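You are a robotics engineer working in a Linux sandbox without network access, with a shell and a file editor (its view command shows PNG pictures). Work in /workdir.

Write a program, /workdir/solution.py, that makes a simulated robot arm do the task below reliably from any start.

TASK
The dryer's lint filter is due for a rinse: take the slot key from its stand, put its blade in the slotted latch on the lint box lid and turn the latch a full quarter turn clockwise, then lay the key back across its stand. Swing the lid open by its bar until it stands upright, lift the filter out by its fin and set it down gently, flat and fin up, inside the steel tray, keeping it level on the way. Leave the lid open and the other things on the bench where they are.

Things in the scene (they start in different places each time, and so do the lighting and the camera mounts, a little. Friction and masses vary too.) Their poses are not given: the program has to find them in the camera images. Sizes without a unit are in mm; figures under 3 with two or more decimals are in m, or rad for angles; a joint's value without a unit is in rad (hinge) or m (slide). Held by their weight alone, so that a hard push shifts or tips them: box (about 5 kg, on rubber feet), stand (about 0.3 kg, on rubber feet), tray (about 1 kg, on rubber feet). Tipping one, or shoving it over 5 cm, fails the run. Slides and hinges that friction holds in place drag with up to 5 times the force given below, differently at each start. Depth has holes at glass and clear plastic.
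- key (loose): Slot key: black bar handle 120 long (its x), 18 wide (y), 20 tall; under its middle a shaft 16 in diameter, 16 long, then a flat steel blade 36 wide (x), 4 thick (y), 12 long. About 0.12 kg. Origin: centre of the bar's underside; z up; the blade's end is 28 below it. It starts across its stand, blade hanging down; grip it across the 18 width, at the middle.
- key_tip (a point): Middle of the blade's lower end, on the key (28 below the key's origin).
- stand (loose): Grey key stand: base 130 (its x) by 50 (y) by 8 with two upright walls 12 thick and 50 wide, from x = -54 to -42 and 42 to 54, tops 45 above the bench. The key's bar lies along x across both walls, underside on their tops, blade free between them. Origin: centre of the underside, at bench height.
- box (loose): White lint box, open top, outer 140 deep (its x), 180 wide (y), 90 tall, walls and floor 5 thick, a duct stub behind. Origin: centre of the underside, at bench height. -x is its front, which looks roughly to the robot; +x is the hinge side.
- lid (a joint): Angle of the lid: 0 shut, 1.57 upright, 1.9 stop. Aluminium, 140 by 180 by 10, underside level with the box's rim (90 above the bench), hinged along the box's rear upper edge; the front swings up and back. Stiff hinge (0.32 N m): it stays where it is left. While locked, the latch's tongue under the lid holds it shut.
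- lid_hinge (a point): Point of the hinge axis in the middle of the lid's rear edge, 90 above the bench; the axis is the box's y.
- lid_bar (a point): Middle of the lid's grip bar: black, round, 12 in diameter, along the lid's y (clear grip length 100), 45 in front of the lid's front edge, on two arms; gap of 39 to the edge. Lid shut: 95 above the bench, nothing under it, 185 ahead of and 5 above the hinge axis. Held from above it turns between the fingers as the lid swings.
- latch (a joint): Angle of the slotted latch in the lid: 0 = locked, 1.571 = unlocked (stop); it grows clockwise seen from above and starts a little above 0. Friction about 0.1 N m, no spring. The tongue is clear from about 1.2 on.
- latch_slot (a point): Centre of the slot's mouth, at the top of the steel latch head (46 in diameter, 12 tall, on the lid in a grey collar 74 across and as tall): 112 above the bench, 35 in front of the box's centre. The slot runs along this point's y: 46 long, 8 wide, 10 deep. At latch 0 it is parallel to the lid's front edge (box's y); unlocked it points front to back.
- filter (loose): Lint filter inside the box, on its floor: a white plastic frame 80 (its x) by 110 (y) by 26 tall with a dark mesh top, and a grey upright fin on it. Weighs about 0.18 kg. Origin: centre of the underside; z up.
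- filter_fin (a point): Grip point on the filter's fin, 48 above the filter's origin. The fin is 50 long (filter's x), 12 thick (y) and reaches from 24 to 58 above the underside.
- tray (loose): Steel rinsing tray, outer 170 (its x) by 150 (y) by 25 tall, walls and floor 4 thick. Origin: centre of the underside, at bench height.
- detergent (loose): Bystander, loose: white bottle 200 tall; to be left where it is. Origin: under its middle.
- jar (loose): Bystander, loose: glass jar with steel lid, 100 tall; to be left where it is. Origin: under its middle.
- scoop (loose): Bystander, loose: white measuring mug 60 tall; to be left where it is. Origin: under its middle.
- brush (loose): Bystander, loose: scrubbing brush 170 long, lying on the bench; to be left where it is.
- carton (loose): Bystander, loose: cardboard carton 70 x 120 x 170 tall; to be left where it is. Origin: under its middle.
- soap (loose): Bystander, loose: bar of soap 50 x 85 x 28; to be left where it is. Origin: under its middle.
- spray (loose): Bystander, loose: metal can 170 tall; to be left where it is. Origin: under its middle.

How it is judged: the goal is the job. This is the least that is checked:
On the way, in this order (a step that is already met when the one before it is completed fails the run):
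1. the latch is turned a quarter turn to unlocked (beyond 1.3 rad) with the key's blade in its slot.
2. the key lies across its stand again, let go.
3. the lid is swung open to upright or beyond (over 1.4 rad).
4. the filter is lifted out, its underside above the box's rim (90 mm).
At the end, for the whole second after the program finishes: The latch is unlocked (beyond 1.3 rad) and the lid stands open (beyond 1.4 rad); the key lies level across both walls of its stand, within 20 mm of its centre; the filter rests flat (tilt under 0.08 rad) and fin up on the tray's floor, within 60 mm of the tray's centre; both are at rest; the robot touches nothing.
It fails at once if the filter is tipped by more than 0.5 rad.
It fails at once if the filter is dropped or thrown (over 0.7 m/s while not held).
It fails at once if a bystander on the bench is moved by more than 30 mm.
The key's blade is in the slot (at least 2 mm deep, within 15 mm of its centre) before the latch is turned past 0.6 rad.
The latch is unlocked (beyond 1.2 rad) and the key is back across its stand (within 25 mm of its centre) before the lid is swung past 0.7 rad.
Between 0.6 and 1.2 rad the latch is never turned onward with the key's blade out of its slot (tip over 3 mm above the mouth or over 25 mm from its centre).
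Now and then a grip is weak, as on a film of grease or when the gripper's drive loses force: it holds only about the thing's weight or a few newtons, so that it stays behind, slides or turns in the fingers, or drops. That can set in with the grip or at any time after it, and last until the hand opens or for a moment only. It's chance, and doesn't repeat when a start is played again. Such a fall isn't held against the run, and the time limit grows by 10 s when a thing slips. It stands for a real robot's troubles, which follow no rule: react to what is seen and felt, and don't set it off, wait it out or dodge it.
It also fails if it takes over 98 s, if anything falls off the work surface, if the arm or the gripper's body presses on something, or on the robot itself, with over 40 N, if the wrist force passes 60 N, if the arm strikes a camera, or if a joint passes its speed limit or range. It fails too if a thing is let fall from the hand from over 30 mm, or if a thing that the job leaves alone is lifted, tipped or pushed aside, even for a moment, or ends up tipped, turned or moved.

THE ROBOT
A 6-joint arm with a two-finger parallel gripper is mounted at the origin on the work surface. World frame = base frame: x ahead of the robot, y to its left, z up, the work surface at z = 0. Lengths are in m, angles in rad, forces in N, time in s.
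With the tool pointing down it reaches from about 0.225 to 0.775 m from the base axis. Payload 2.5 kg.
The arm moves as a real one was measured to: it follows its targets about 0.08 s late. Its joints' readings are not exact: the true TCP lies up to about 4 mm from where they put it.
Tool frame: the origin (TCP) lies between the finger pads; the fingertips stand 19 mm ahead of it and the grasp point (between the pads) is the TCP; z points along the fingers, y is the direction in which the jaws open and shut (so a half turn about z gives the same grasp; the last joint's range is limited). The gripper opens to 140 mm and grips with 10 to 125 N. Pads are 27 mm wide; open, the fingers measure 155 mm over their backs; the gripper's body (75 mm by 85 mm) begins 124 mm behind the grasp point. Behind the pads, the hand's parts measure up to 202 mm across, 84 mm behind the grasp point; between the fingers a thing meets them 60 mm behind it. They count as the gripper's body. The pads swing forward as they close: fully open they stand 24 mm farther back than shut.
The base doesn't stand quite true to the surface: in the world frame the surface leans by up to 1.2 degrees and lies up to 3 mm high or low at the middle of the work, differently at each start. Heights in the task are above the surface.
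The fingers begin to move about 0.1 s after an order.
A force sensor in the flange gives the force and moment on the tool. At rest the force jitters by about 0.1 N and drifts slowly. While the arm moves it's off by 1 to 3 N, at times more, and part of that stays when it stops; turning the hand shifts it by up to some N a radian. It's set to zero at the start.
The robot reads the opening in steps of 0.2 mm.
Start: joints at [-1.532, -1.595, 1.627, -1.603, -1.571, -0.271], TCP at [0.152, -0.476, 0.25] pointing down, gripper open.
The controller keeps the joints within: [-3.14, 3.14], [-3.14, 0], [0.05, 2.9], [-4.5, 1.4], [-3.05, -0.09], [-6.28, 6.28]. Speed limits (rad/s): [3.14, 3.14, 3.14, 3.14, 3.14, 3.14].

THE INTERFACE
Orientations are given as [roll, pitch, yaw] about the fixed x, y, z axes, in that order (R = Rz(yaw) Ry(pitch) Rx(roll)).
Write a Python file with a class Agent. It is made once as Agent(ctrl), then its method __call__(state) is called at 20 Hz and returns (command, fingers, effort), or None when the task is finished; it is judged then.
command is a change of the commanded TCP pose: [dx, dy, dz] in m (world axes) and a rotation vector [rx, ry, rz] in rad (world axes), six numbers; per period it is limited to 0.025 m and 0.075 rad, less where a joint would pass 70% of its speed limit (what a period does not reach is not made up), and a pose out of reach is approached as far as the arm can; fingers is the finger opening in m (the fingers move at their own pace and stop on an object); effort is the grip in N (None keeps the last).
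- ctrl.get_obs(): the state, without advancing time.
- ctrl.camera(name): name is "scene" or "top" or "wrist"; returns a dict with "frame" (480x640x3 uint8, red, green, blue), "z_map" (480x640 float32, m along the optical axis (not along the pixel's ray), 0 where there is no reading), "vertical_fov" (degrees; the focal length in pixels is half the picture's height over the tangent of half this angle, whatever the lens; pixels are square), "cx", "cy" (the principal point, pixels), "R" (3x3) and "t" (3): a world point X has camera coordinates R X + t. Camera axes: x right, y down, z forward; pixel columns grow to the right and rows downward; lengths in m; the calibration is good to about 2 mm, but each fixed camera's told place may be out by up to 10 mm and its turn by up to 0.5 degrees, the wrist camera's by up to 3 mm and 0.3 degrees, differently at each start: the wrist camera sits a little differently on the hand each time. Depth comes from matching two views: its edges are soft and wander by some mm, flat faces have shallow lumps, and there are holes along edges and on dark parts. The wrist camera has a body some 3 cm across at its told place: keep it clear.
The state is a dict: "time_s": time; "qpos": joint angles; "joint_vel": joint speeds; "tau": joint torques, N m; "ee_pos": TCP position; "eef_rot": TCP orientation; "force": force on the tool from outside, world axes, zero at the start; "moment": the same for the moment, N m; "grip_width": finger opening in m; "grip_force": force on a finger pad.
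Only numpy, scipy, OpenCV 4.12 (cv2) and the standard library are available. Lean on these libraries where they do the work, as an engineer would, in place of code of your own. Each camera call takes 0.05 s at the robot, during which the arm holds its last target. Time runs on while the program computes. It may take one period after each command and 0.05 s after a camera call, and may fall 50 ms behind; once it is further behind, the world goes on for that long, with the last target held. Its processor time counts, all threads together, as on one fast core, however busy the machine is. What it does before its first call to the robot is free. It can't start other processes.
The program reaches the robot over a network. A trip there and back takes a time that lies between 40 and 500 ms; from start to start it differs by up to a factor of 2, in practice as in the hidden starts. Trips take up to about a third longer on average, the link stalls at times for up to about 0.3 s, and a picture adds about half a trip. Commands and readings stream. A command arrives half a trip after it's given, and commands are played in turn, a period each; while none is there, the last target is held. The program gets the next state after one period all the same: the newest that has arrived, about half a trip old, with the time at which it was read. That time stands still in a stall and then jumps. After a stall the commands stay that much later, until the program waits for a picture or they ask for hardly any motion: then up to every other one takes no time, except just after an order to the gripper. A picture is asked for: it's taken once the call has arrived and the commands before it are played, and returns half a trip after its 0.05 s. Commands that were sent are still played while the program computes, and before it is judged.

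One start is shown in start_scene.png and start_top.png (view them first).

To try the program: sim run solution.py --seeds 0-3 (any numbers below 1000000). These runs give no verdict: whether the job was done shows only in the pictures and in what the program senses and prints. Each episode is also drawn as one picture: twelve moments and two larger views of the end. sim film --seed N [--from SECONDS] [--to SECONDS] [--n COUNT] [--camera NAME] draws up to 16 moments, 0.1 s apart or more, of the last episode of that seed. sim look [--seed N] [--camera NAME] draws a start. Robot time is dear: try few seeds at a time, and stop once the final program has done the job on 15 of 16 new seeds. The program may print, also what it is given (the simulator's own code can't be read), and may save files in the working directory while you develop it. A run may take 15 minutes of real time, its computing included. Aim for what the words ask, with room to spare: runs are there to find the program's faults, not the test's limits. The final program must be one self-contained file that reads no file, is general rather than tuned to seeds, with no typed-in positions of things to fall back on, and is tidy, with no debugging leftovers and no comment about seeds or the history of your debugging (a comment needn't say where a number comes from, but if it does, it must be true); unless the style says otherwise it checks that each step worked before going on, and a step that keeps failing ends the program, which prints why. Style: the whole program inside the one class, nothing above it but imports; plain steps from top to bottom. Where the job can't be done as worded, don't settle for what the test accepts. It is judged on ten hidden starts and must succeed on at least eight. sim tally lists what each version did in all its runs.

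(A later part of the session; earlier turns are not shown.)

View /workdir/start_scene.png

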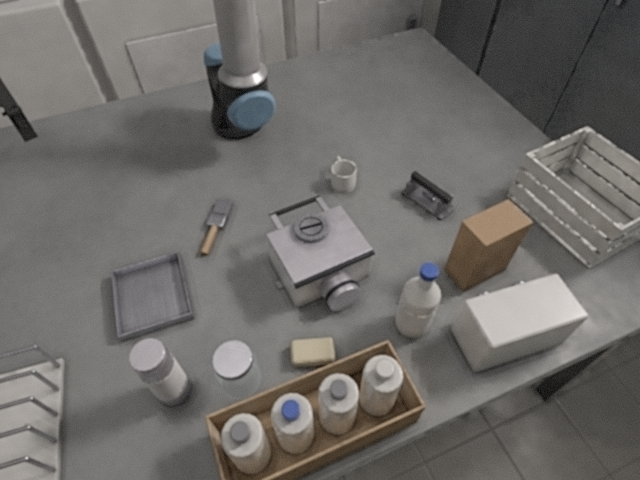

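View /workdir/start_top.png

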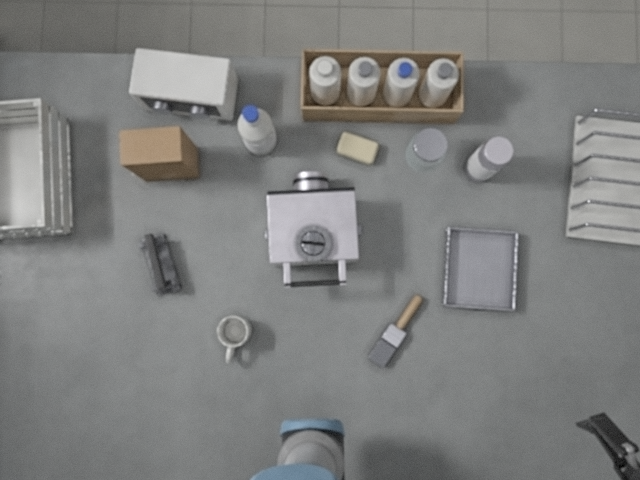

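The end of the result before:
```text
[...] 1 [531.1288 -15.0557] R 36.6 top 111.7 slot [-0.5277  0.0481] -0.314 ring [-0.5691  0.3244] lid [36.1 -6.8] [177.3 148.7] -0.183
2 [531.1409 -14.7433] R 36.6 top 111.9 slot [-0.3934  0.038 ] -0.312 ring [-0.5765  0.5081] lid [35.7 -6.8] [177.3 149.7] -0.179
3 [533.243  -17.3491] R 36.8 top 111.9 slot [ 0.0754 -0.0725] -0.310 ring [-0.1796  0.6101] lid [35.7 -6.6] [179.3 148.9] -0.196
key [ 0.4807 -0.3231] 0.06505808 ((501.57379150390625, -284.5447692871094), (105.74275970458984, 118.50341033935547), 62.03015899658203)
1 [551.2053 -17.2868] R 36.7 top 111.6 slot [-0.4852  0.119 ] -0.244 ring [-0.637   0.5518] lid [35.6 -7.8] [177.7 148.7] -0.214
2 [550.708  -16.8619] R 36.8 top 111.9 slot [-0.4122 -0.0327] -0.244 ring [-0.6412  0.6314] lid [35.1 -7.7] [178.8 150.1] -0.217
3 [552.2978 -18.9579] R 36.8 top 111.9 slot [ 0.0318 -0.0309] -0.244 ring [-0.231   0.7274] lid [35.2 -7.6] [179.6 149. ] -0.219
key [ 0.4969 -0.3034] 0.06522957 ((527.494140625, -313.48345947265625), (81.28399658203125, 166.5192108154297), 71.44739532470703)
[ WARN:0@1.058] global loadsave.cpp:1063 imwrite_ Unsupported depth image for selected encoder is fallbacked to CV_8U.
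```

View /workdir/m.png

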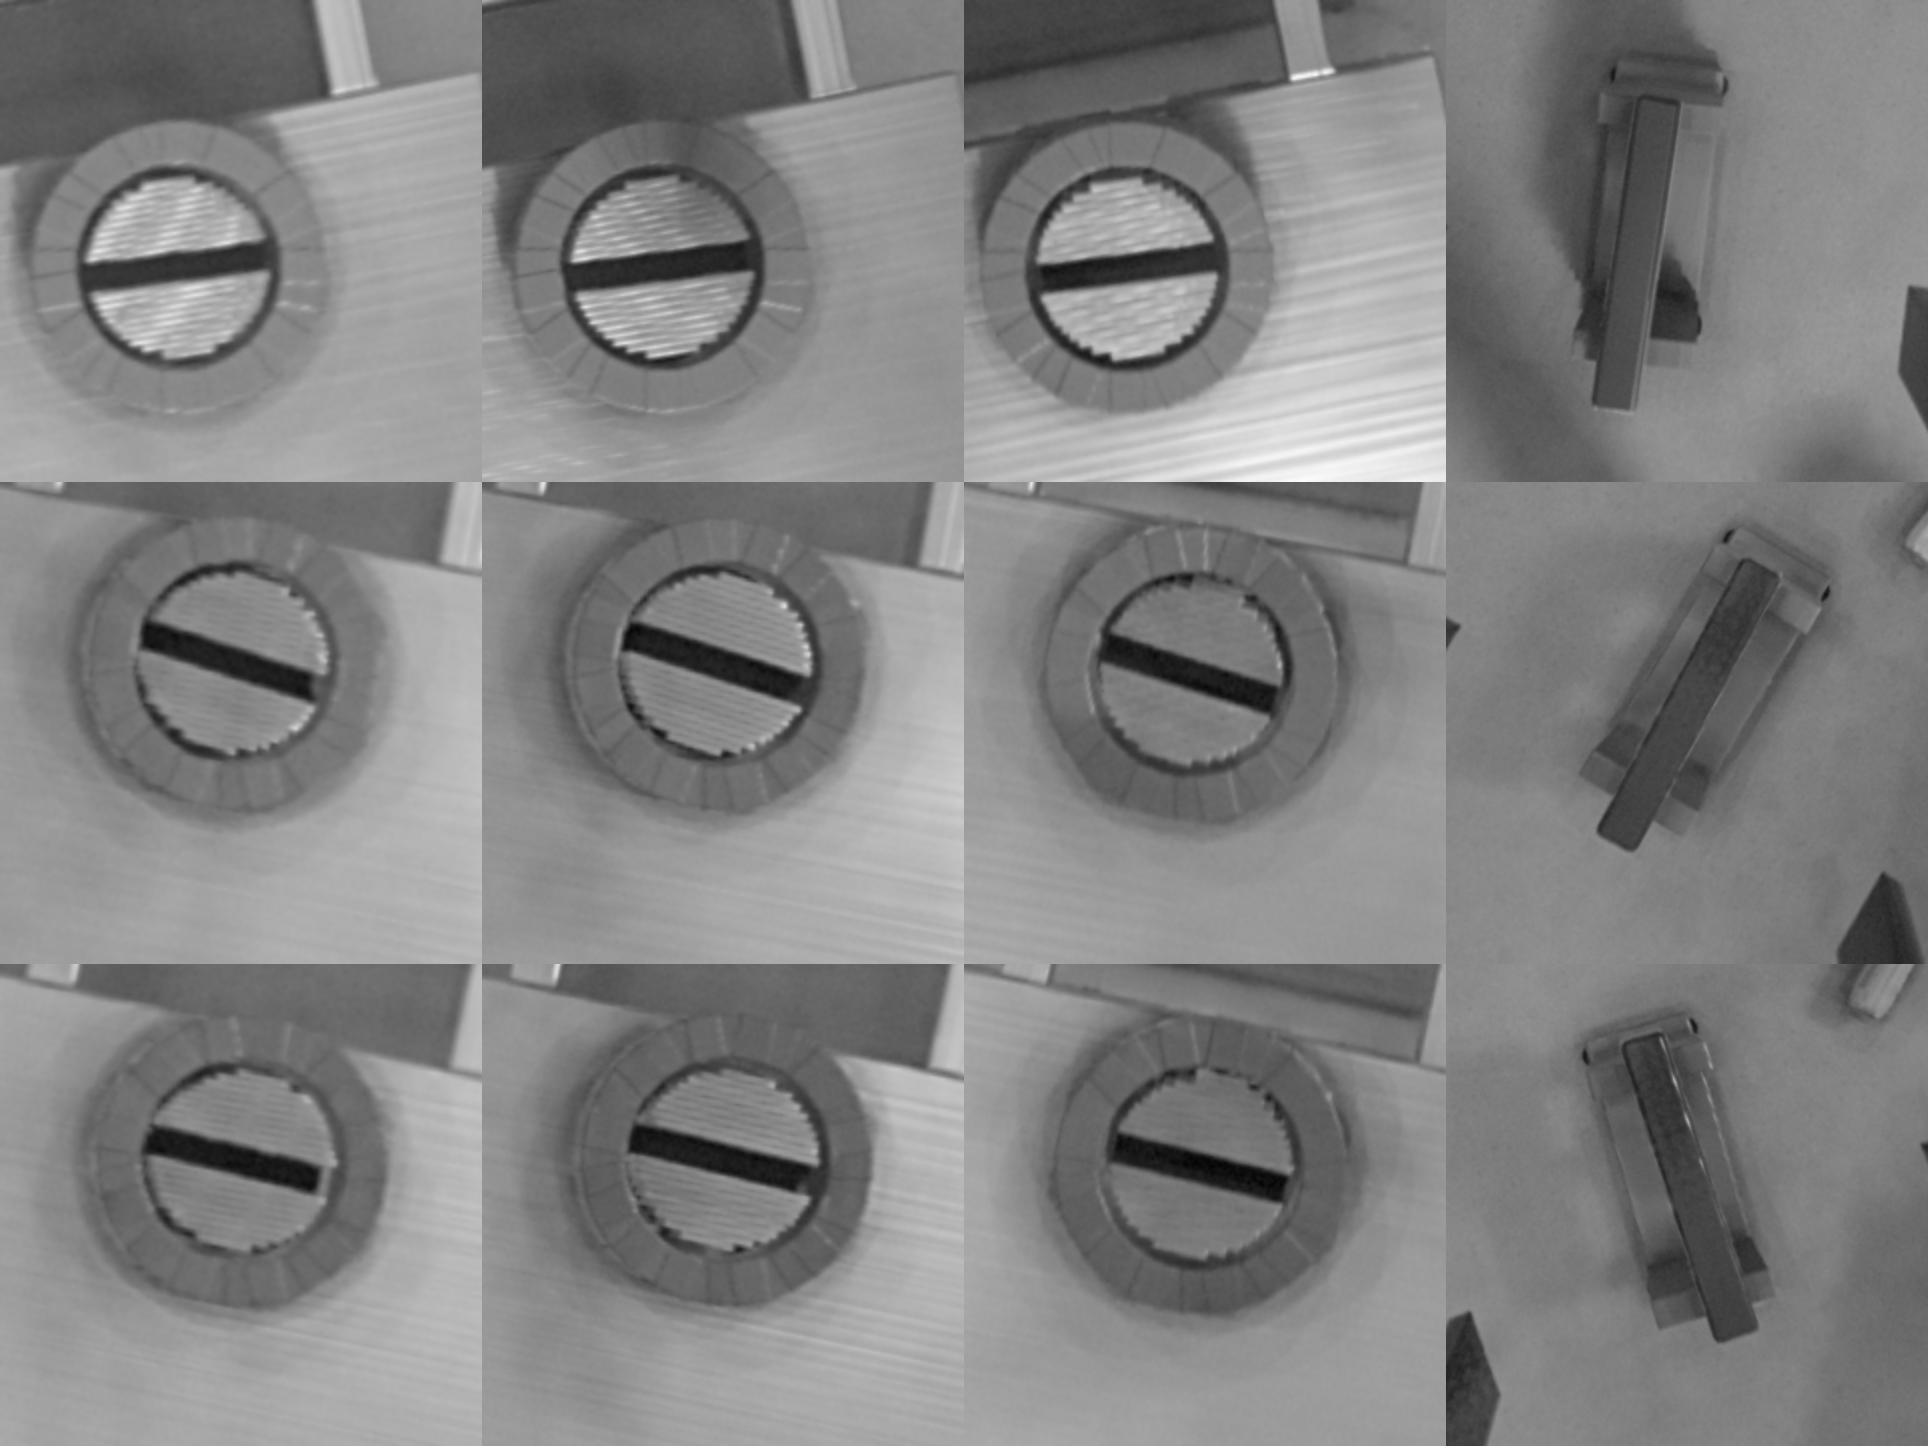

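```bash
cd /workdir; cat > solution.py <<'E'
from types import SimpleNamespace

import cv2
import numpy as np
from scipy.spatial.transform import Rotation


class Agent:
    """Unlocks the lint box with the slot key, opens it and puts the filter in the tray.

    The steps are generators that yield one command per period. Lengths are in m.
    """

    PERIOD = 0.05
    TRIES = 4
    OPEN = 0.14           # finger opening for looking at things
    TRAVEL = 0.18         # TCP height that takes the key or the filter over the box
    KEY_SINK = 0.012      # the TCP grips this far below the top of the key's bar
    FIN_SINK = 0.010      # and this far below the top of the filter's fin
    BLADE_PLAY = 0.115    # rad that the blade turns in the slot before it drives the latch
    LID_OPEN = 1.66       # rad: just past upright, which leaves the hand room over the box

    def __init__(self, ctrl):
        self.ctrl = ctrl
        self.fingers, self.effort = self.OPEN, 40.0
        self.mount_error = np.zeros(3)
        self.steps = self.job()

    def __call__(self, state):
        self.state = state
        try:
            return next(self.steps, None)
        except RuntimeError as reason:
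            print(f"Stopped: {reason}")
            return None

    # ------------------------------------------------------------------ the job

    def job(self):
        self.pos = np.array(self.state["ee_pos"])
        self.rot = Rotation.from_euler("xyz", self.state["eef_rot"])
        self.survey_bench()
        yield from self.measure_box()
        yield from self.repeat(self.unlock_latch, "the latch is not unlocked")
        yield from self.repeat(self.return_key, "the key is not back across its stand")
        yield from self.repeat(self.open_lid, "the lid is not upright")
        yield from self.repeat(self.move_filter, "the filter is not in the tray")
        print("Done.")

    def repeat(self, step, complaint):
        """Run a step until it reports that it has worked."""
        for _ in range(self.TRIES):
            if (yield from step()):
                return
            print(f"{self.state['time_s']:.1f} s: {complaint}")
        raise RuntimeError(f"{complaint} after {self.TRIES} tries")

    def survey_bench(self):
        """Find the box, the stand and the tray roughly, by their shapes from above."""
        view = self.look("top")
        self.set_level(view.plane)
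        centre, self.box_yaw = self.match_shape(view, 0.2, 1.0, [
            (-135, 90, 110, 0), (-121, -109, 60, 80), (-70, 70, 90, 100), (-65, -5, 30, 112)])
        self.latch = centre + self.offset(self.box_yaw, -0.035, 0, 0.112)
        self.stand, self.stand_yaw = self.match_shape(view, 0.15, np.pi / 2, [
            (-85, 85, 45, 0), (-54, 54, 25, 35), (-42, 42, 25, 8), (-60, 60, 9, 62)])
        self.tray, self.tray_yaw = self.match_shape(view, 0.06, np.pi / 2, [
            (-100, 100, 90, 0), (-87, 87, 77, 12), (-79, 79, 69, 4)])
        self.key = SimpleNamespace(top=self.stand + 0.065 * self.up, yaw=self.stand_yaw)

    def measure_box(self):
        """See the latch with the hand at both ends of the quarter turn.

        The two sightings differ by the wrist camera's mounting error, which is solved for.
        """
        above = self.latch + 0.055 * self.up
        centres, hands, planes, yaws, slots = [], [], [], [], []
        for turn in (np.pi / 2, np.pi):
            yield from self.travel(above, self.down(self.box_yaw - turn))
            view = yield from self.look_close()
            centre, slot_yaw = self.find_latch(view)
            centres.append(centre)
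            slots.append(slot_yaw)
            yaws.append(self.find_lid_yaw(view, centre))
            hands.append(self.rot.as_matrix()[:, :2])
            planes.append(view.plane)
        error = np.linalg.lstsq(hands[0] - hands[1], centres[1] - centres[0], rcond=None)[0]
        if np.linalg.norm(error) > 0.01:
            raise RuntimeError("the two sightings of the latch disagree")
        self.mount_error[:2] = error
        self.set_level(np.mean(planes, axis=0))
        self.latch = np.mean(centres, axis=0) + np.mean(hands, axis=0) @ error
        self.box_yaw, self.slot_yaw = np.mean(yaws), np.mean(slots)
        self.hinge = self.latch + self.offset(self.box_yaw, 0.105, 0, -0.022)
        self.fin = SimpleNamespace(
            top=self.hinge + self.offset(self.box_yaw, -0.07, 0, -0.027), yaw=self.box_yaw)

    def unlock_latch(self):
        if not (yield from self.take_key()):
            return False
        yield from self.travel(self.latch + 0.065 * self.up, self.down(self.slot_yaw))
        grip = yield from self.key_in_hand()
        if grip is None:
            return False
        if abs(grip.pitch) > 0.06 or not (yield from self.insert_blade(grip)):
            yield from self.lay_key()
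            return False
        yield from self.turn_key()
        yield from self.move(self.pos + 0.035 * self.up, speed=0.08)
        yield from self.move(self.pos + self.rot.apply([0, 0.05, -0.015]))
        _, self.slot_yaw = self.find_latch((yield from self.look_close()))
        if self.box_yaw - np.pi / 2 - self.slot_yaw > 1.48:
            return True
        yield from self.lay_key()
        return False

    def take_key(self):
        key = yield from self.locate_key()
        yield from self.grasp(key.top - self.KEY_SINK * self.up, self.facing(key.yaw), 60)
        yield from self.move(self.pos + 0.012 * self.up, speed=0.06)
        grip = yield from self.key_in_hand()
        if grip and abs(grip.top[2] + self.KEY_SINK) < 0.006 and abs(grip.pitch) < 0.06:
            return True
        yield from self.touch_down(self.pos - 0.012 * self.up)
        yield from self.release()
        return False

    def locate_key(self):
        self.fingers = self.OPEN
        yield from self.travel(self.key.top + 0.055 * self.up, self.facing(self.key.yaw))
        view = yield from self.look_close()
        key = self.find_bar(view, 0.12, 0.018, self.key.top)
        if key is None:
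            raise RuntimeError("the key is not to be seen")
        self.key = key
        if np.linalg.norm((key.top - self.stand)[:2]) < 0.04:
            self.find_stand(view)
        return key

    def insert_blade(self, grip):
        """Lower the blade into the slot, trying a little to each side if it lands on the head."""
        for aside in (0, 0.002, -0.002):
            mouth = self.latch + self.offset(self.slot_yaw, 0, aside, 0)
            at_mouth = mouth - self.rot.apply(grip.tip)
            yield from self.move(at_mouth + 0.005 * self.up, speed=0.1)
            yield from self.touch_down(at_mouth - 0.008 * self.up)
            if (at_mouth - self.pos) @ self.up > 0.005:
                self.latch = mouth
                return True
            yield from self.move(at_mouth + 0.005 * self.up)
            grip = yield from self.key_in_hand()
            if grip is None or abs(grip.pitch) > 0.06:
                break
        return False

    def turn_key(self):
        """Turn clockwise about the latch's axis up to its stop, then ease the blade free."""
        start, hand = self.pos, self.rot
        to_stop = self.slot_yaw - (self.box_yaw - np.pi)

        def pose(angle):
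            turn = Rotation.from_rotvec(-angle * self.up)
            return self.latch + turn.apply(start - self.latch), turn * hand

        for share in self.ramp(2.6):
            yield from self.send(*pose(share * (to_stop + self.BLADE_PLAY)))
        yield from self.settle()
        yield from self.move(*pose(to_stop))

    def return_key(self):
        if not self.holding() and not (yield from self.take_key()):
            return False
        yield from self.lay_key()
        key = yield from self.locate_key()
        x, y, z = self.frame(self.stand_yaw).inv().apply(key.top - self.stand)
        return abs(x) < 0.01 and abs(y) < 0.012 and abs(z - 0.065) < 0.005 and abs(key.slope) < 0.05

    def lay_key(self):
        if not self.holding():
            return
        rest = self.stand + 0.065 * self.up
        yield from self.travel(rest + 0.035 * self.up, self.facing(self.stand_yaw))
        grip = yield from self.key_in_hand()
        if grip is None:
            return
        hand = self.rot * Rotation.from_rotvec([0, -grip.pitch, 0])
        seat = rest - hand.apply(grip.top)
        yield from self.move(seat + 0.005 * self.up, hand, speed=0.12)
        yield from self.touch_down(seat - 0.003 * self.up)
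        yield from self.release()
        self.key = SimpleNamespace(top=rest, yaw=self.stand_yaw)

    def open_lid(self):
        angle = getattr(self, "lid_angle", 0.0)
        hand = self.down(self.box_yaw - np.pi / 2)
        sink = 0.003 * self.up
        self.fingers = 0.04
        yield from self.travel(self.lid_bar(angle) + 0.04 * self.up, hand)
        yield from self.grasp(self.lid_bar(angle) - sink, hand, 30, opening=0.04)
        for share in self.ramp(1 + 2 * abs(self.LID_OPEN - angle)):
            if not self.holding():
                break
            yield from self.send(self.lid_bar(angle + share * (self.LID_OPEN - angle)) - sink, hand)
        yield from self.settle()
        yield from self.release()
        yield from self.move(self.pos + 0.04 * self.up)
        yield from self.move(self.hinge + self.offset(self.box_yaw, -0.12, 0, 0.23),
                             self.facing(self.box_yaw))
        self.lid_angle = self.find_lid_angle((yield from self.look_close()))
        return self.lid_angle > 1.52

    def lid_bar(self, angle):
        cos, sin = np.cos(angle), np.sin(angle)
        return self.hinge + self.offset(
            self.box_yaw, 0.005 * sin - 0.185 * cos, 0, 0.005 * cos + 0.185 * sin)

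    def move_filter(self):
        fin = yield from self.locate_filter()
        yield from self.grasp(fin.top - self.FIN_SINK * self.up, self.facing(fin.yaw), 50)
        yield from self.move(self.pos + 0.015 * self.up, speed=0.06)
        grip = yield from self.filter_in_hand()
        if grip is None or abs(grip.base[2] - 0.048) > 0.007 or grip.tilt > 0.08:
            yield from self.touch_down(self.pos - 0.015 * self.up)
            yield from self.release()
            return False
        yield from self.move(self.at_height(self.pos, self.TRAVEL), speed=0.2)
        yield from self.move(self.pos + self.offset(self.box_yaw, -0.05, 0, 0))
        hand = self.facing(self.nearest(self.tray_yaw, fin.yaw, np.pi / 2))
        yield from self.move(self.at_height(self.tray, self.TRAVEL), hand)
        yield from self.move(self.tray + 0.095 * self.up, speed=0.2)
        grip = yield from self.filter_in_hand()
        if grip is None:
            return False
        seat = self.tray + 0.004 * self.up - hand.apply(grip.base)
        yield from self.move(seat + 0.012 * self.up, speed=0.1)
        yield from self.touch_down(seat - 0.012 * self.up)
        yield from self.release()
        self.fin = SimpleNamespace(top=self.tray + 0.062 * self.up, yaw=self.nearest(self.tray_yaw, fin.yaw, np.pi / 2))
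        fin = yield from self.locate_filter()
        return np.linalg.norm((fin.top - self.tray)[:2]) < 0.04

    def locate_filter(self):
        yield from self.travel(fin.top + 0.07 * self.up if False else self.fin.top + 0.07 * self.up, self.facing(self.fin.yaw))
        self.fingers = 0.1
        yield from self.hold(0.5)
        fin = self.find_bar((yield from self.look_close()), 0.05, 0.012, self.fin.top)
        if fin is None:
            raise RuntimeError("the filter's fin is not to be seen")
        self.fin = fin
        return fin

    # ------------------------------------------------------------------ the hand

    def grasp(self, point, hand, effort, opening=0.045):
        self.fingers = opening
        yield from self.move(point + ((self.pos - point) @ self.up) * self.up, hand)
        yield from self.wait_for(lambda: abs(self.state["grip_width"] - opening) < 0.01, 2)
        yield from self.move(point, speed=0.15)
        yield from self.settle()
        self.fingers, self.effort = 0.0, effort
        yield from self.wait_for(lambda: self.state["grip_force"] > 0.7 * effort, 1.5)
        yield from self.hold(0.15)

    def release(self):
        self.fingers = min(self.state["grip_width"] + 0.028, self.OPEN)
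        yield from self.wait_for(lambda: self.state["grip_width"] > self.fingers - 0.005, 1.5)

    def holding(self):
        return self.fingers == 0 and self.state["grip_width"] > 0.006

    def key_in_hand(self):
        """The held key in the tool frame (top of the bar, tip, pitch), or None."""
        view = yield from self.look_close()
        x, y, z = view.tool[view.valid].T
        bar = (abs(y) < 0.005) & (x > 0) & (x < 0.09) & (abs(z) < 0.028)
        if not self.holding() or bar.sum() < 100:
            return None
        x, z = x[bar], z[bar]
        (slope, height), flat = self.fit_flat(x[:, None], z)
        pitch = -np.arctan(slope)
        end = np.percentile(x[flat], 99.5)
        tilt = Rotation.from_rotvec([0, pitch, 0])
        top = np.array([end, 0, height + slope * end]) - tilt.apply([0.059, 0, 0])
        return SimpleNamespace(top=top, tip=top + tilt.apply([0, 0, 0.048]), pitch=pitch)

    def filter_in_hand(self):
        view = yield from self.look_close()
        points = view.tool[view.valid]
        x, y, z = points.T
        mesh = (abs(abs(y) - 0.033) < 0.015) & (abs(x) < 0.035) & (x > 0.016) & (abs(z - 0.025) < 0.025)
        if not self.holding() or mesh.sum() < 100:
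            return None
        plane, _ = self.fit_flat(points[mesh, :2], z[mesh])
        return SimpleNamespace(base=np.array([0, 0, plane[2] + 0.026]), tilt=np.hypot(*plane[:2]))

    # ------------------------------------------------------------------ motion

    def send(self, pos, rot):
        command = np.r_[pos - self.pos, (rot * self.rot.inv()).as_rotvec()]
        self.pos, self.rot = pos, rot
        yield command, self.fingers, self.effort

    def ramp(self, seconds):
        """Shares from 0 to 1, one per period, that start and end smoothly."""
        count = int(seconds / self.PERIOD) + 1
        return 0.5 - 0.5 * np.cos(np.pi * np.arange(1, count + 1) / count)

    def move(self, pos, rot=None, speed=0.35):
        start, hand = self.pos, self.rot
        turn = np.zeros(3) if rot is None else (rot * hand.inv()).as_rotvec()
        length, angle = np.linalg.norm(pos - start), np.linalg.norm(turn)
        seconds = np.pi / 2 * max(length / speed, angle / 1.35, np.sqrt(length / 0.7), np.sqrt(angle / 3))
        for share in self.ramp(seconds):
            yield from self.send(start + share * (pos - start),
                                 Rotation.from_rotvec(share * turn) * hand)

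    def travel(self, pos, rot):
        """Go up, across and down; a short way across needs no more height than its ends."""
        height = max(self.height(self.pos), self.height(pos))
        if np.linalg.norm((pos - self.pos)[:2]) > 0.04:
            height = max(height, self.TRAVEL)
        yield from self.move(self.at_height(self.pos, height))
        yield from self.move(self.at_height(pos, height), rot)
        yield from self.move(pos)

    def touch_down(self, deepest):
        """Creep toward a point and stop on contact."""
        yield from self.settle()
        start, free = self.pos, self.state["force"] @ self.up
        count = int(np.linalg.norm(deepest - start) / 0.0005) + 1
        for step in range(1, count + 6):
            yield from self.send(start + min(step / count, 1) * (deepest - start), self.rot)
            if self.state["force"] @ self.up - free > 5:
                yield from self.send(np.array(self.state["ee_pos"]), self.rot)
                return

    def hold(self, seconds):
        yield from self.wait_for(lambda: False, seconds)

    def wait_for(self, condition, seconds):
        for _ in range(round(seconds / self.PERIOD)):
            yield from self.send(self.pos, self.rot)
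            if condition():
                return True
        return False

    def settle(self):
        def arrived():
            return (np.linalg.norm(self.state["ee_pos"] - self.pos) < 0.0005
                    and np.abs(self.state["joint_vel"]).max() < 0.015)
        yield from self.wait_for(arrived, 1.0)

    # ------------------------------------------------------------------ geometry

    def set_level(self, plane):
        """Take the bench to be z = a x + b y + c."""
        self.plane = plane
        self.lean = Rotation.from_rotvec([plane[1], -plane[0], 0])
        self.up = self.lean.apply([0, 0, 1])

    def height(self, point):
        return point[2] - point[:2] @ self.plane[:2] - self.plane[2]

    def at_height(self, point, height):
        return point + (height - self.height(point)) * self.up

    def frame(self, yaw):
        return self.lean * Rotation.from_rotvec([0, 0, yaw])

    def offset(self, yaw, x, y, z):
        return self.frame(yaw).apply([x, y, z])

    def down(self, yaw):
        return self.frame(yaw) * Rotation.from_rotvec([np.pi, 0, 0])

    def facing(self, yaw):
        """The hand pointing down along a line, with its camera on the robot's side."""
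        return self.down(self.nearest(yaw, np.pi, np.pi))

    @staticmethod
    def nearest(angle, to, period):
        return to + (angle - to + period / 2) % period - period / 2

    @staticmethod
    def fit_flat(places, heights, bands=(0.01, 0.005, 0.0025)):
        """Robust fit of heights = places @ slopes + constant; also gives the inliers."""
        design = np.c_[places, np.ones(len(places))]
        inliers = np.ones(len(places), bool)
        for band in bands:
            fit = np.linalg.lstsq(design[inliers], heights[inliers], rcond=None)[0]
            misfit = abs(design @ fit - heights)
            inliers = misfit <= max(band, np.median(misfit))
        return np.linalg.lstsq(design[inliers], heights[inliers], rcond=None)[0], inliers

    # ------------------------------------------------------------------ vision

    def look_close(self):
        yield from self.settle()
        return self.look("wrist")

    def look(self, name):
        """A picture with, for each pixel, its place (world and tool) and height over the bench."""
        shot = self.ctrl.camera(name)
        depth, turn, shift = shot["z_map"], shot["R"], shot["t"]
        hand = Rotation.from_euler("xyz", self.state["eef_rot"]).as_matrix()
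        if name == "wrist":
            shift = shift - turn @ hand @ self.mount_error
        focal = depth.shape[0] / 2 / np.tan(np.radians(shot["vertical_fov"]) / 2)
        rows, columns = np.indices(depth.shape, np.float32, sparse=True)
        seen = cv2.merge([np.float32((columns - shot["cx"]) / focal) * depth,
                          np.float32((rows - shot["cy"]) / focal) * depth, depth])
        world = cv2.transform(seen, np.c_[turn.T, -turn.T @ shift])
        tool = cv2.transform(world, np.c_[hand.T, -hand.T @ self.state["ee_pos"]])
        valid = depth > 0
        bench = world[::6, ::6][valid[::6, ::6]].astype(float)
        if name == "wrist":
            bench = bench[abs(bench[:, 2] - bench[:, :2] @ self.plane[:2] - self.plane[2]) < 0.025]
        else:
            bench = bench[abs(bench[:, 2]) < 0.035]
        plane, _ = self.fit_flat(bench[:, :2], bench[:, 2], (0.012, 0.006, 0.003, 0.002))
        height = cv2.transform(world, np.array([[-plane[0], -plane[1], 1, -plane[2]]]))
        height[~valid] = -1
        lens = np.array([[focal, 0, shot["cx"]], [0, focal, shot["cy"]], [0, 0, 1]])
        return SimpleNamespace(
            world=world, tool=tool, valid=valid, plane=plane, height=cv2.medianBlur(height, 3),
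            grey=cv2.cvtColor(shot["frame"], cv2.COLOR_RGB2GRAY), project=lens @ np.c_[turn, shift])

    def match_shape(self, view, ceiling, yaw_range, blocks):
        """Place on the bench and yaw of the best match to a shape seen from above.

        Blocks are (x from, x to, half width, height) in mm; later ones cover earlier ones.
        """
        cell, corner, size, half = 0.004, np.array([0.0, -0.8]), (230, 400), 35
        cells = np.rint((view.world[view.valid][:, :2] - corner) / cell).astype(int)
        inside = ((cells >= 0) & (cells < size)).all(axis=1)
        index = np.ravel_multi_index(cells[inside].T, size)
        total = np.bincount(index, view.height[view.valid][inside].clip(0, ceiling), np.prod(size))
        count = np.bincount(index, minlength=np.prod(size))
        heights = np.float32(total / np.maximum(count, 1)).reshape(size)
        u, v = (np.indices((2 * half + 1,) * 2) - half) * cell * 1000
        matches = []
        for yaw in np.arange(-yaw_range, yaw_range, 0.08):
            x, y = u * np.cos(yaw) + v * np.sin(yaw), v * np.cos(yaw) - u * np.sin(yaw)
            shape, mask = np.zeros((2, *u.shape), np.float32)
            for x_from, x_to, half_width, height in blocks:
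                block = (x >= x_from) & (x <= x_to) & (abs(y) <= half_width)
                shape[block], mask[block] = height / 1000, 1
            misfit, _, (column, row), _ = cv2.minMaxLoc(
                cv2.matchTemplate(heights, shape, cv2.TM_SQDIFF, mask=mask))
            matches.append((misfit / (shape ** 2).sum(), row, column, yaw))
        misfit, row, column, yaw = min(matches)
        if misfit > 0.8:
            raise RuntimeError("the box, the stand and the tray are not all to be seen")
        place = corner + (np.array([row, column]) + half) * cell
        return np.r_[place, view.plane @ np.r_[place, 1]], yaw

    @staticmethod
    def section(view, centre, height, reach, cell):
        """A view resampled on a square grid at a height: world points, grey values, heights."""
        steps = np.arange(-reach, reach, cell)
        x, y = np.meshgrid(centre[0] + steps, centre[1] + steps, indexing="ij")
        points = np.dstack([x, y, view.plane[0] * x + view.plane[1] * y + view.plane[2] + height])
        rays = cv2.transform(points, view.project)
        pixels = np.float32(rays[..., :2] / rays[..., 2:])
        return (points, cv2.remap(view.grey, pixels, None, cv2.INTER_LINEAR),
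                cv2.remap(view.height, pixels, None, cv2.INTER_NEAREST))

    @staticmethod
    def largest_patch(mask):
        outlines, _ = cv2.findContours(np.uint8(mask), cv2.RETR_EXTERNAL, cv2.CHAIN_APPROX_SIMPLE)
        largest = sorted(outlines, key=cv2.contourArea)[-1:]
        return cv2.drawContours(np.zeros(mask.shape, np.uint8), largest, -1, 1, cv2.FILLED) > 0

    @staticmethod
    def without_specks(mask, size):
        disc = cv2.getStructuringElement(cv2.MORPH_ELLIPSE, (size, size))
        return cv2.morphologyEx(np.uint8(mask), cv2.MORPH_OPEN, disc) > 0

    @staticmethod
    def long_axis(points):
        spread = np.cov(points[:, :2].T)
        return 0.5 * np.arctan2(2 * spread[0, 1], spread[0, 0] - spread[1, 1])

    def find_latch(self, view):
        """Centre of the slot's mouth, from the collar's outline, and the dark slot's yaw."""
        points, grey, height = self.section(view, self.latch, 0.112, 0.07, 0.0005)
        collar = self.largest_patch(self.without_specks(abs(height - 0.113) < 0.007, 5))
        if collar.sum() * 0.0005 ** 2 < 0.5 * np.pi * 0.037 ** 2:
            raise RuntimeError("the latch is not to be seen")
        centre = points[collar].mean(axis=0)
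        head = np.linalg.norm(points - centre, axis=2) < 0.018
        dark, steel = np.percentile(grey[head], [10, 60])
        slot = self.largest_patch(self.without_specks(head & (grey < 0.6 * dark + 0.4 * steel), 5))
        yaw = self.nearest(self.long_axis(points[slot]), self.box_yaw - 0.75 * np.pi, np.pi)
        across = self.offset(yaw, 0, 1, 0)
        return centre + ((points[slot].mean(axis=0) - centre) @ across) * across, yaw

    def find_lid_yaw(self, view, latch):
        points, _, height = self.section(view, latch, 0.1, 0.16, 0.001)
        lid = self.without_specks(self.largest_patch(abs(height - 0.106) < 0.012), 25)
        _, _, degrees = cv2.minAreaRect(np.float32(points[lid][:, :2] * 1000))
        return self.nearest(np.radians(degrees), self.box_yaw, np.pi / 2)

    def find_bar(self, view, length, width, near):
        """The raised bar of this size nearest a point: middle of its top, yaw, slope; or None."""
        hand = cv2.dilate(np.uint8(view.valid & (view.tool[..., 2] < 0.025)), np.ones((9, 9)))
        heights = np.where(hand, -1, view.height)
        bars = []
        for level in np.arange(0.013, 0.165, 0.007):
            count, labels, boxes, _ = cv2.connectedComponentsWithStats(np.uint8(heights > level))
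            for label in range(1, count):
                left, top, columns, rows, area = boxes[label]
                if not 200 < area < 9000:
                    continue
                window = np.s_[top:top + rows, left:left + columns]
                points = view.world[window][(labels[window] == label) & view.valid[window]]
                bar = self.fit_bar(points.astype(float))
                if abs(bar.length - length) < 0.009 and abs(bar.width - width) < 0.007:
                    bars.append(bar)
        return min(bars, default=None, key=lambda bar: abs(bar.length - length)
                   + abs(bar.width - width) + 0.05 * np.linalg.norm(bar.top - near))

    def fit_bar(self, points):
        middle = points.mean(axis=0)
        frame = self.frame(self.long_axis(points))
        x, y, z = frame.inv().apply(points - middle).T
        _, flat = self.fit_flat(x[:, None], z)
        yaw = self.long_axis(points[flat])
        x, y, z = self.frame(yaw).inv().apply(points[flat] - middle).T
        slope, height = np.polyfit(x, z, 1)
        ends, sides = np.percentile(x, [0.5, 99.5]), np.percentile(y, [3, 97])
        top = middle + self.offset(yaw, ends.mean(), sides.mean(), height + slope * ends.mean())
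        return SimpleNamespace(top=top, yaw=yaw, slope=slope, width=np.ptp(sides),
                               length=np.ptp(ends) * np.hypot(1, slope))

    def find_stand(self, view):
        points, _, height = self.section(view, self.stand, 0.045, 0.1, 0.001)
        x, y, _ = self.frame(self.stand_yaw).inv().apply((points - self.stand).reshape(-1, 3)).T
        near = ((abs(x) < 0.08) & (abs(y) < 0.05)).reshape(height.shape)
        walls = points[self.without_specks(near & (abs(height - 0.045) < 0.004), 5)]
        if len(walls) < 200:
            return
        centre, size, degrees = cv2.minAreaRect(np.float32(walls[:, :2] * 1000))
        if abs(max(size) - 108) < 6 and abs(min(size) - 50) < 6:
            place = np.array(centre) / 1000
            self.stand = np.r_[place, view.plane @ np.r_[place, 1] + 0.045] - 0.045 * self.up
            self.stand_yaw = self.nearest(np.radians(degrees), self.stand_yaw, np.pi / 2)

    def find_lid_angle(self, view):
        """The angle about the hinge at which most of what lies in the lid's sweep is seen."""
        points = view.world[::2, ::2][(view.valid & (view.tool[..., 2] > 0.025))[::2, ::2]]
        x, y, z = self.frame(self.box_yaw).inv().apply(points - self.hinge).T
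        radius, angle = np.hypot(x, z), np.arctan2(z, -x)
        lid = (abs(y) < 0.08) & (abs(radius - 0.09) < 0.035) & (abs(angle - 0.95) < 1.05)
        if lid.sum() < 20:
            raise RuntimeError("the lid is not to be seen")
        return np.median(angle[lid])
E
cat > devtail.py <<'E'

import pickle, inspect, traceback
np.set_printoptions(precision=4,suppress=True,linewidth=200)
_A=Agent
class Agent(_A):
    def __init__(s,ctrl):
        s._shots=[];s._log=[];s._tag=[]
        class C:
            def camera(_,n):
                c=ctrl.camera(n); s._shots.append(dict(c,name=n,st=s.state,tag='/'.join(s._tag),me=s.mount_error.copy())); return c
            def get_obs(_): return ctrl.get_obs()
        _A.__init__(s,C())
    def __call__(s,st):
        try: r=_A.__call__(s,st)
        except Exception: print(traceback.format_exc()); r=None
        s._log.append((st,s.pos.copy(),s.fingers,'/'.join(s._tag)))
        if r is None:
            n=int(abs(s._shots[0]['t'][0])*1e6); print('file',n,'mount',s.mount_error)
            pickle.dump((s._shots,s._log,{k:v for k,v in vars(s).items() if k[0]!='_' and k not in('ctrl','steps')}),open('/workdir/data/r_%d.pkl'%n,'wb'))
        elif 'fault' in globals(): r=fault(s,r)
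        return r
def _fmt(r):
    if isinstance(r,SimpleNamespace): return ' '.join(f'{k}={_fmt(v)}' for k,v in vars(r).items())
    if isinstance(r,tuple): return ' '.join(map(_fmt,r))
    if isinstance(r,Rotation): return str(r.as_rotvec())
    if isinstance(r,(float,np.floating)): return '%.4f'%r
    return str(r)
def _wrap(n,f):
    loud=n.startswith('find_') or n.endswith('in_hand') or n in('insert_blade','touch_down')
    def g(s,*a,**k):
        s._tag.append(n); r=yield from f(s,*a,**k); s._tag.pop()
        if loud: print('%.1f'%s.state['time_s'],n,_fmt(r))
        return r
    def h(s,*a,**k):
        r=f(s,*a,**k); print('%.1f'%s.state['time_s'],n,_fmt(r)); return r
    if inspect.isgeneratorfunction(f): setattr(Agent,n,g)
    elif loud: setattr(Agent,n,h)
for _n,_f in list(vars(_A).items()):
    if inspect.isfunction(_f) and _n not in('send','job','repeat','wait_for'): _wrap(_n,_f)
E
cat > go.sh <<'E'
#!/bin/bash
cd /workdir; cat solution.py devtail.py $2 > dev.py; sim run dev.py --seeds $1
E
chmod +x go.sh; ./go.sh 0
```

```text
seed 0: ran (52.61 s, 0.62 s of it while the program computed)
  peaks (forces smoothed over 0.04 s; joint_speed as a share of its limit): {'wrist_N': 33.7, 'joint_speed': 0.42}
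  printed:
    4.2 find_latch [ 0.5504 -0.0167  0.1133] -1.8165
    4.2 find_lid_yaw -0.2129
    6.5 find_latch [ 0.5523 -0.0191  0.1134] -1.8148
    6.5 find_lid_yaw -0.2145
    8.9 find_bar top=[ 0.4955 -0.3041  0.0636] yaw=0.3068 slope=-0.0019 width=0.0149 length=0.1165
    8.9 find_stand None
    11.5 key_in_hand top=[-0.0006  0.     -0.012 ] tip=[-0.0007  0.      0.036 ] pitch=-0.0024
    14.0 key_in_hand top=[-0.0003  0.     -0.0109] tip=[-0.0002  0.      0.0371] pitch=0.0015
    16.1 touch_down None
    16.1 insert_blade True
    20.7 find_latch [ 0.5498 -0.0191  0.114 ] -3.3236
    23.2 key_in_hand top=[-0.0008  0.     -0.0075] tip=[-0.0003  0.      0.0405] pitch=0.0091
    25.1 touch_down None
    26.3 find_bar top=[ 0.4997 -0.3056  0.0632] yaw=0.2788 slope=-0.0122 width=0.0155 length=0.1167
    26.3 find_stand None
    38.4 find_lid_angle 1.5829
    40.4 find_bar top=[ 0.5863 -0.0311  0.0643] yaw=-0.2916 slope=0.0011 width=0.0095 length=0.0481
    43.0 filter_in_hand base=[0.     0.     0.0445] tilt=0.0657
    47.2 filter_in_hand base=[0.     0.     0.0443] tilt=0.0768
    49.5 touch_down None
    51.0 find_bar top=[0.5322 0.3588 0.0679] yaw=-0.3836 slope=0.0089 width=0.0093 length=0.0489
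    Done.
    file 7014 mount [ 0.0021 -0.0002  0.    ]
seed 0 drawn, picture: /workdir/pics/film_8_0.png
1 run
```

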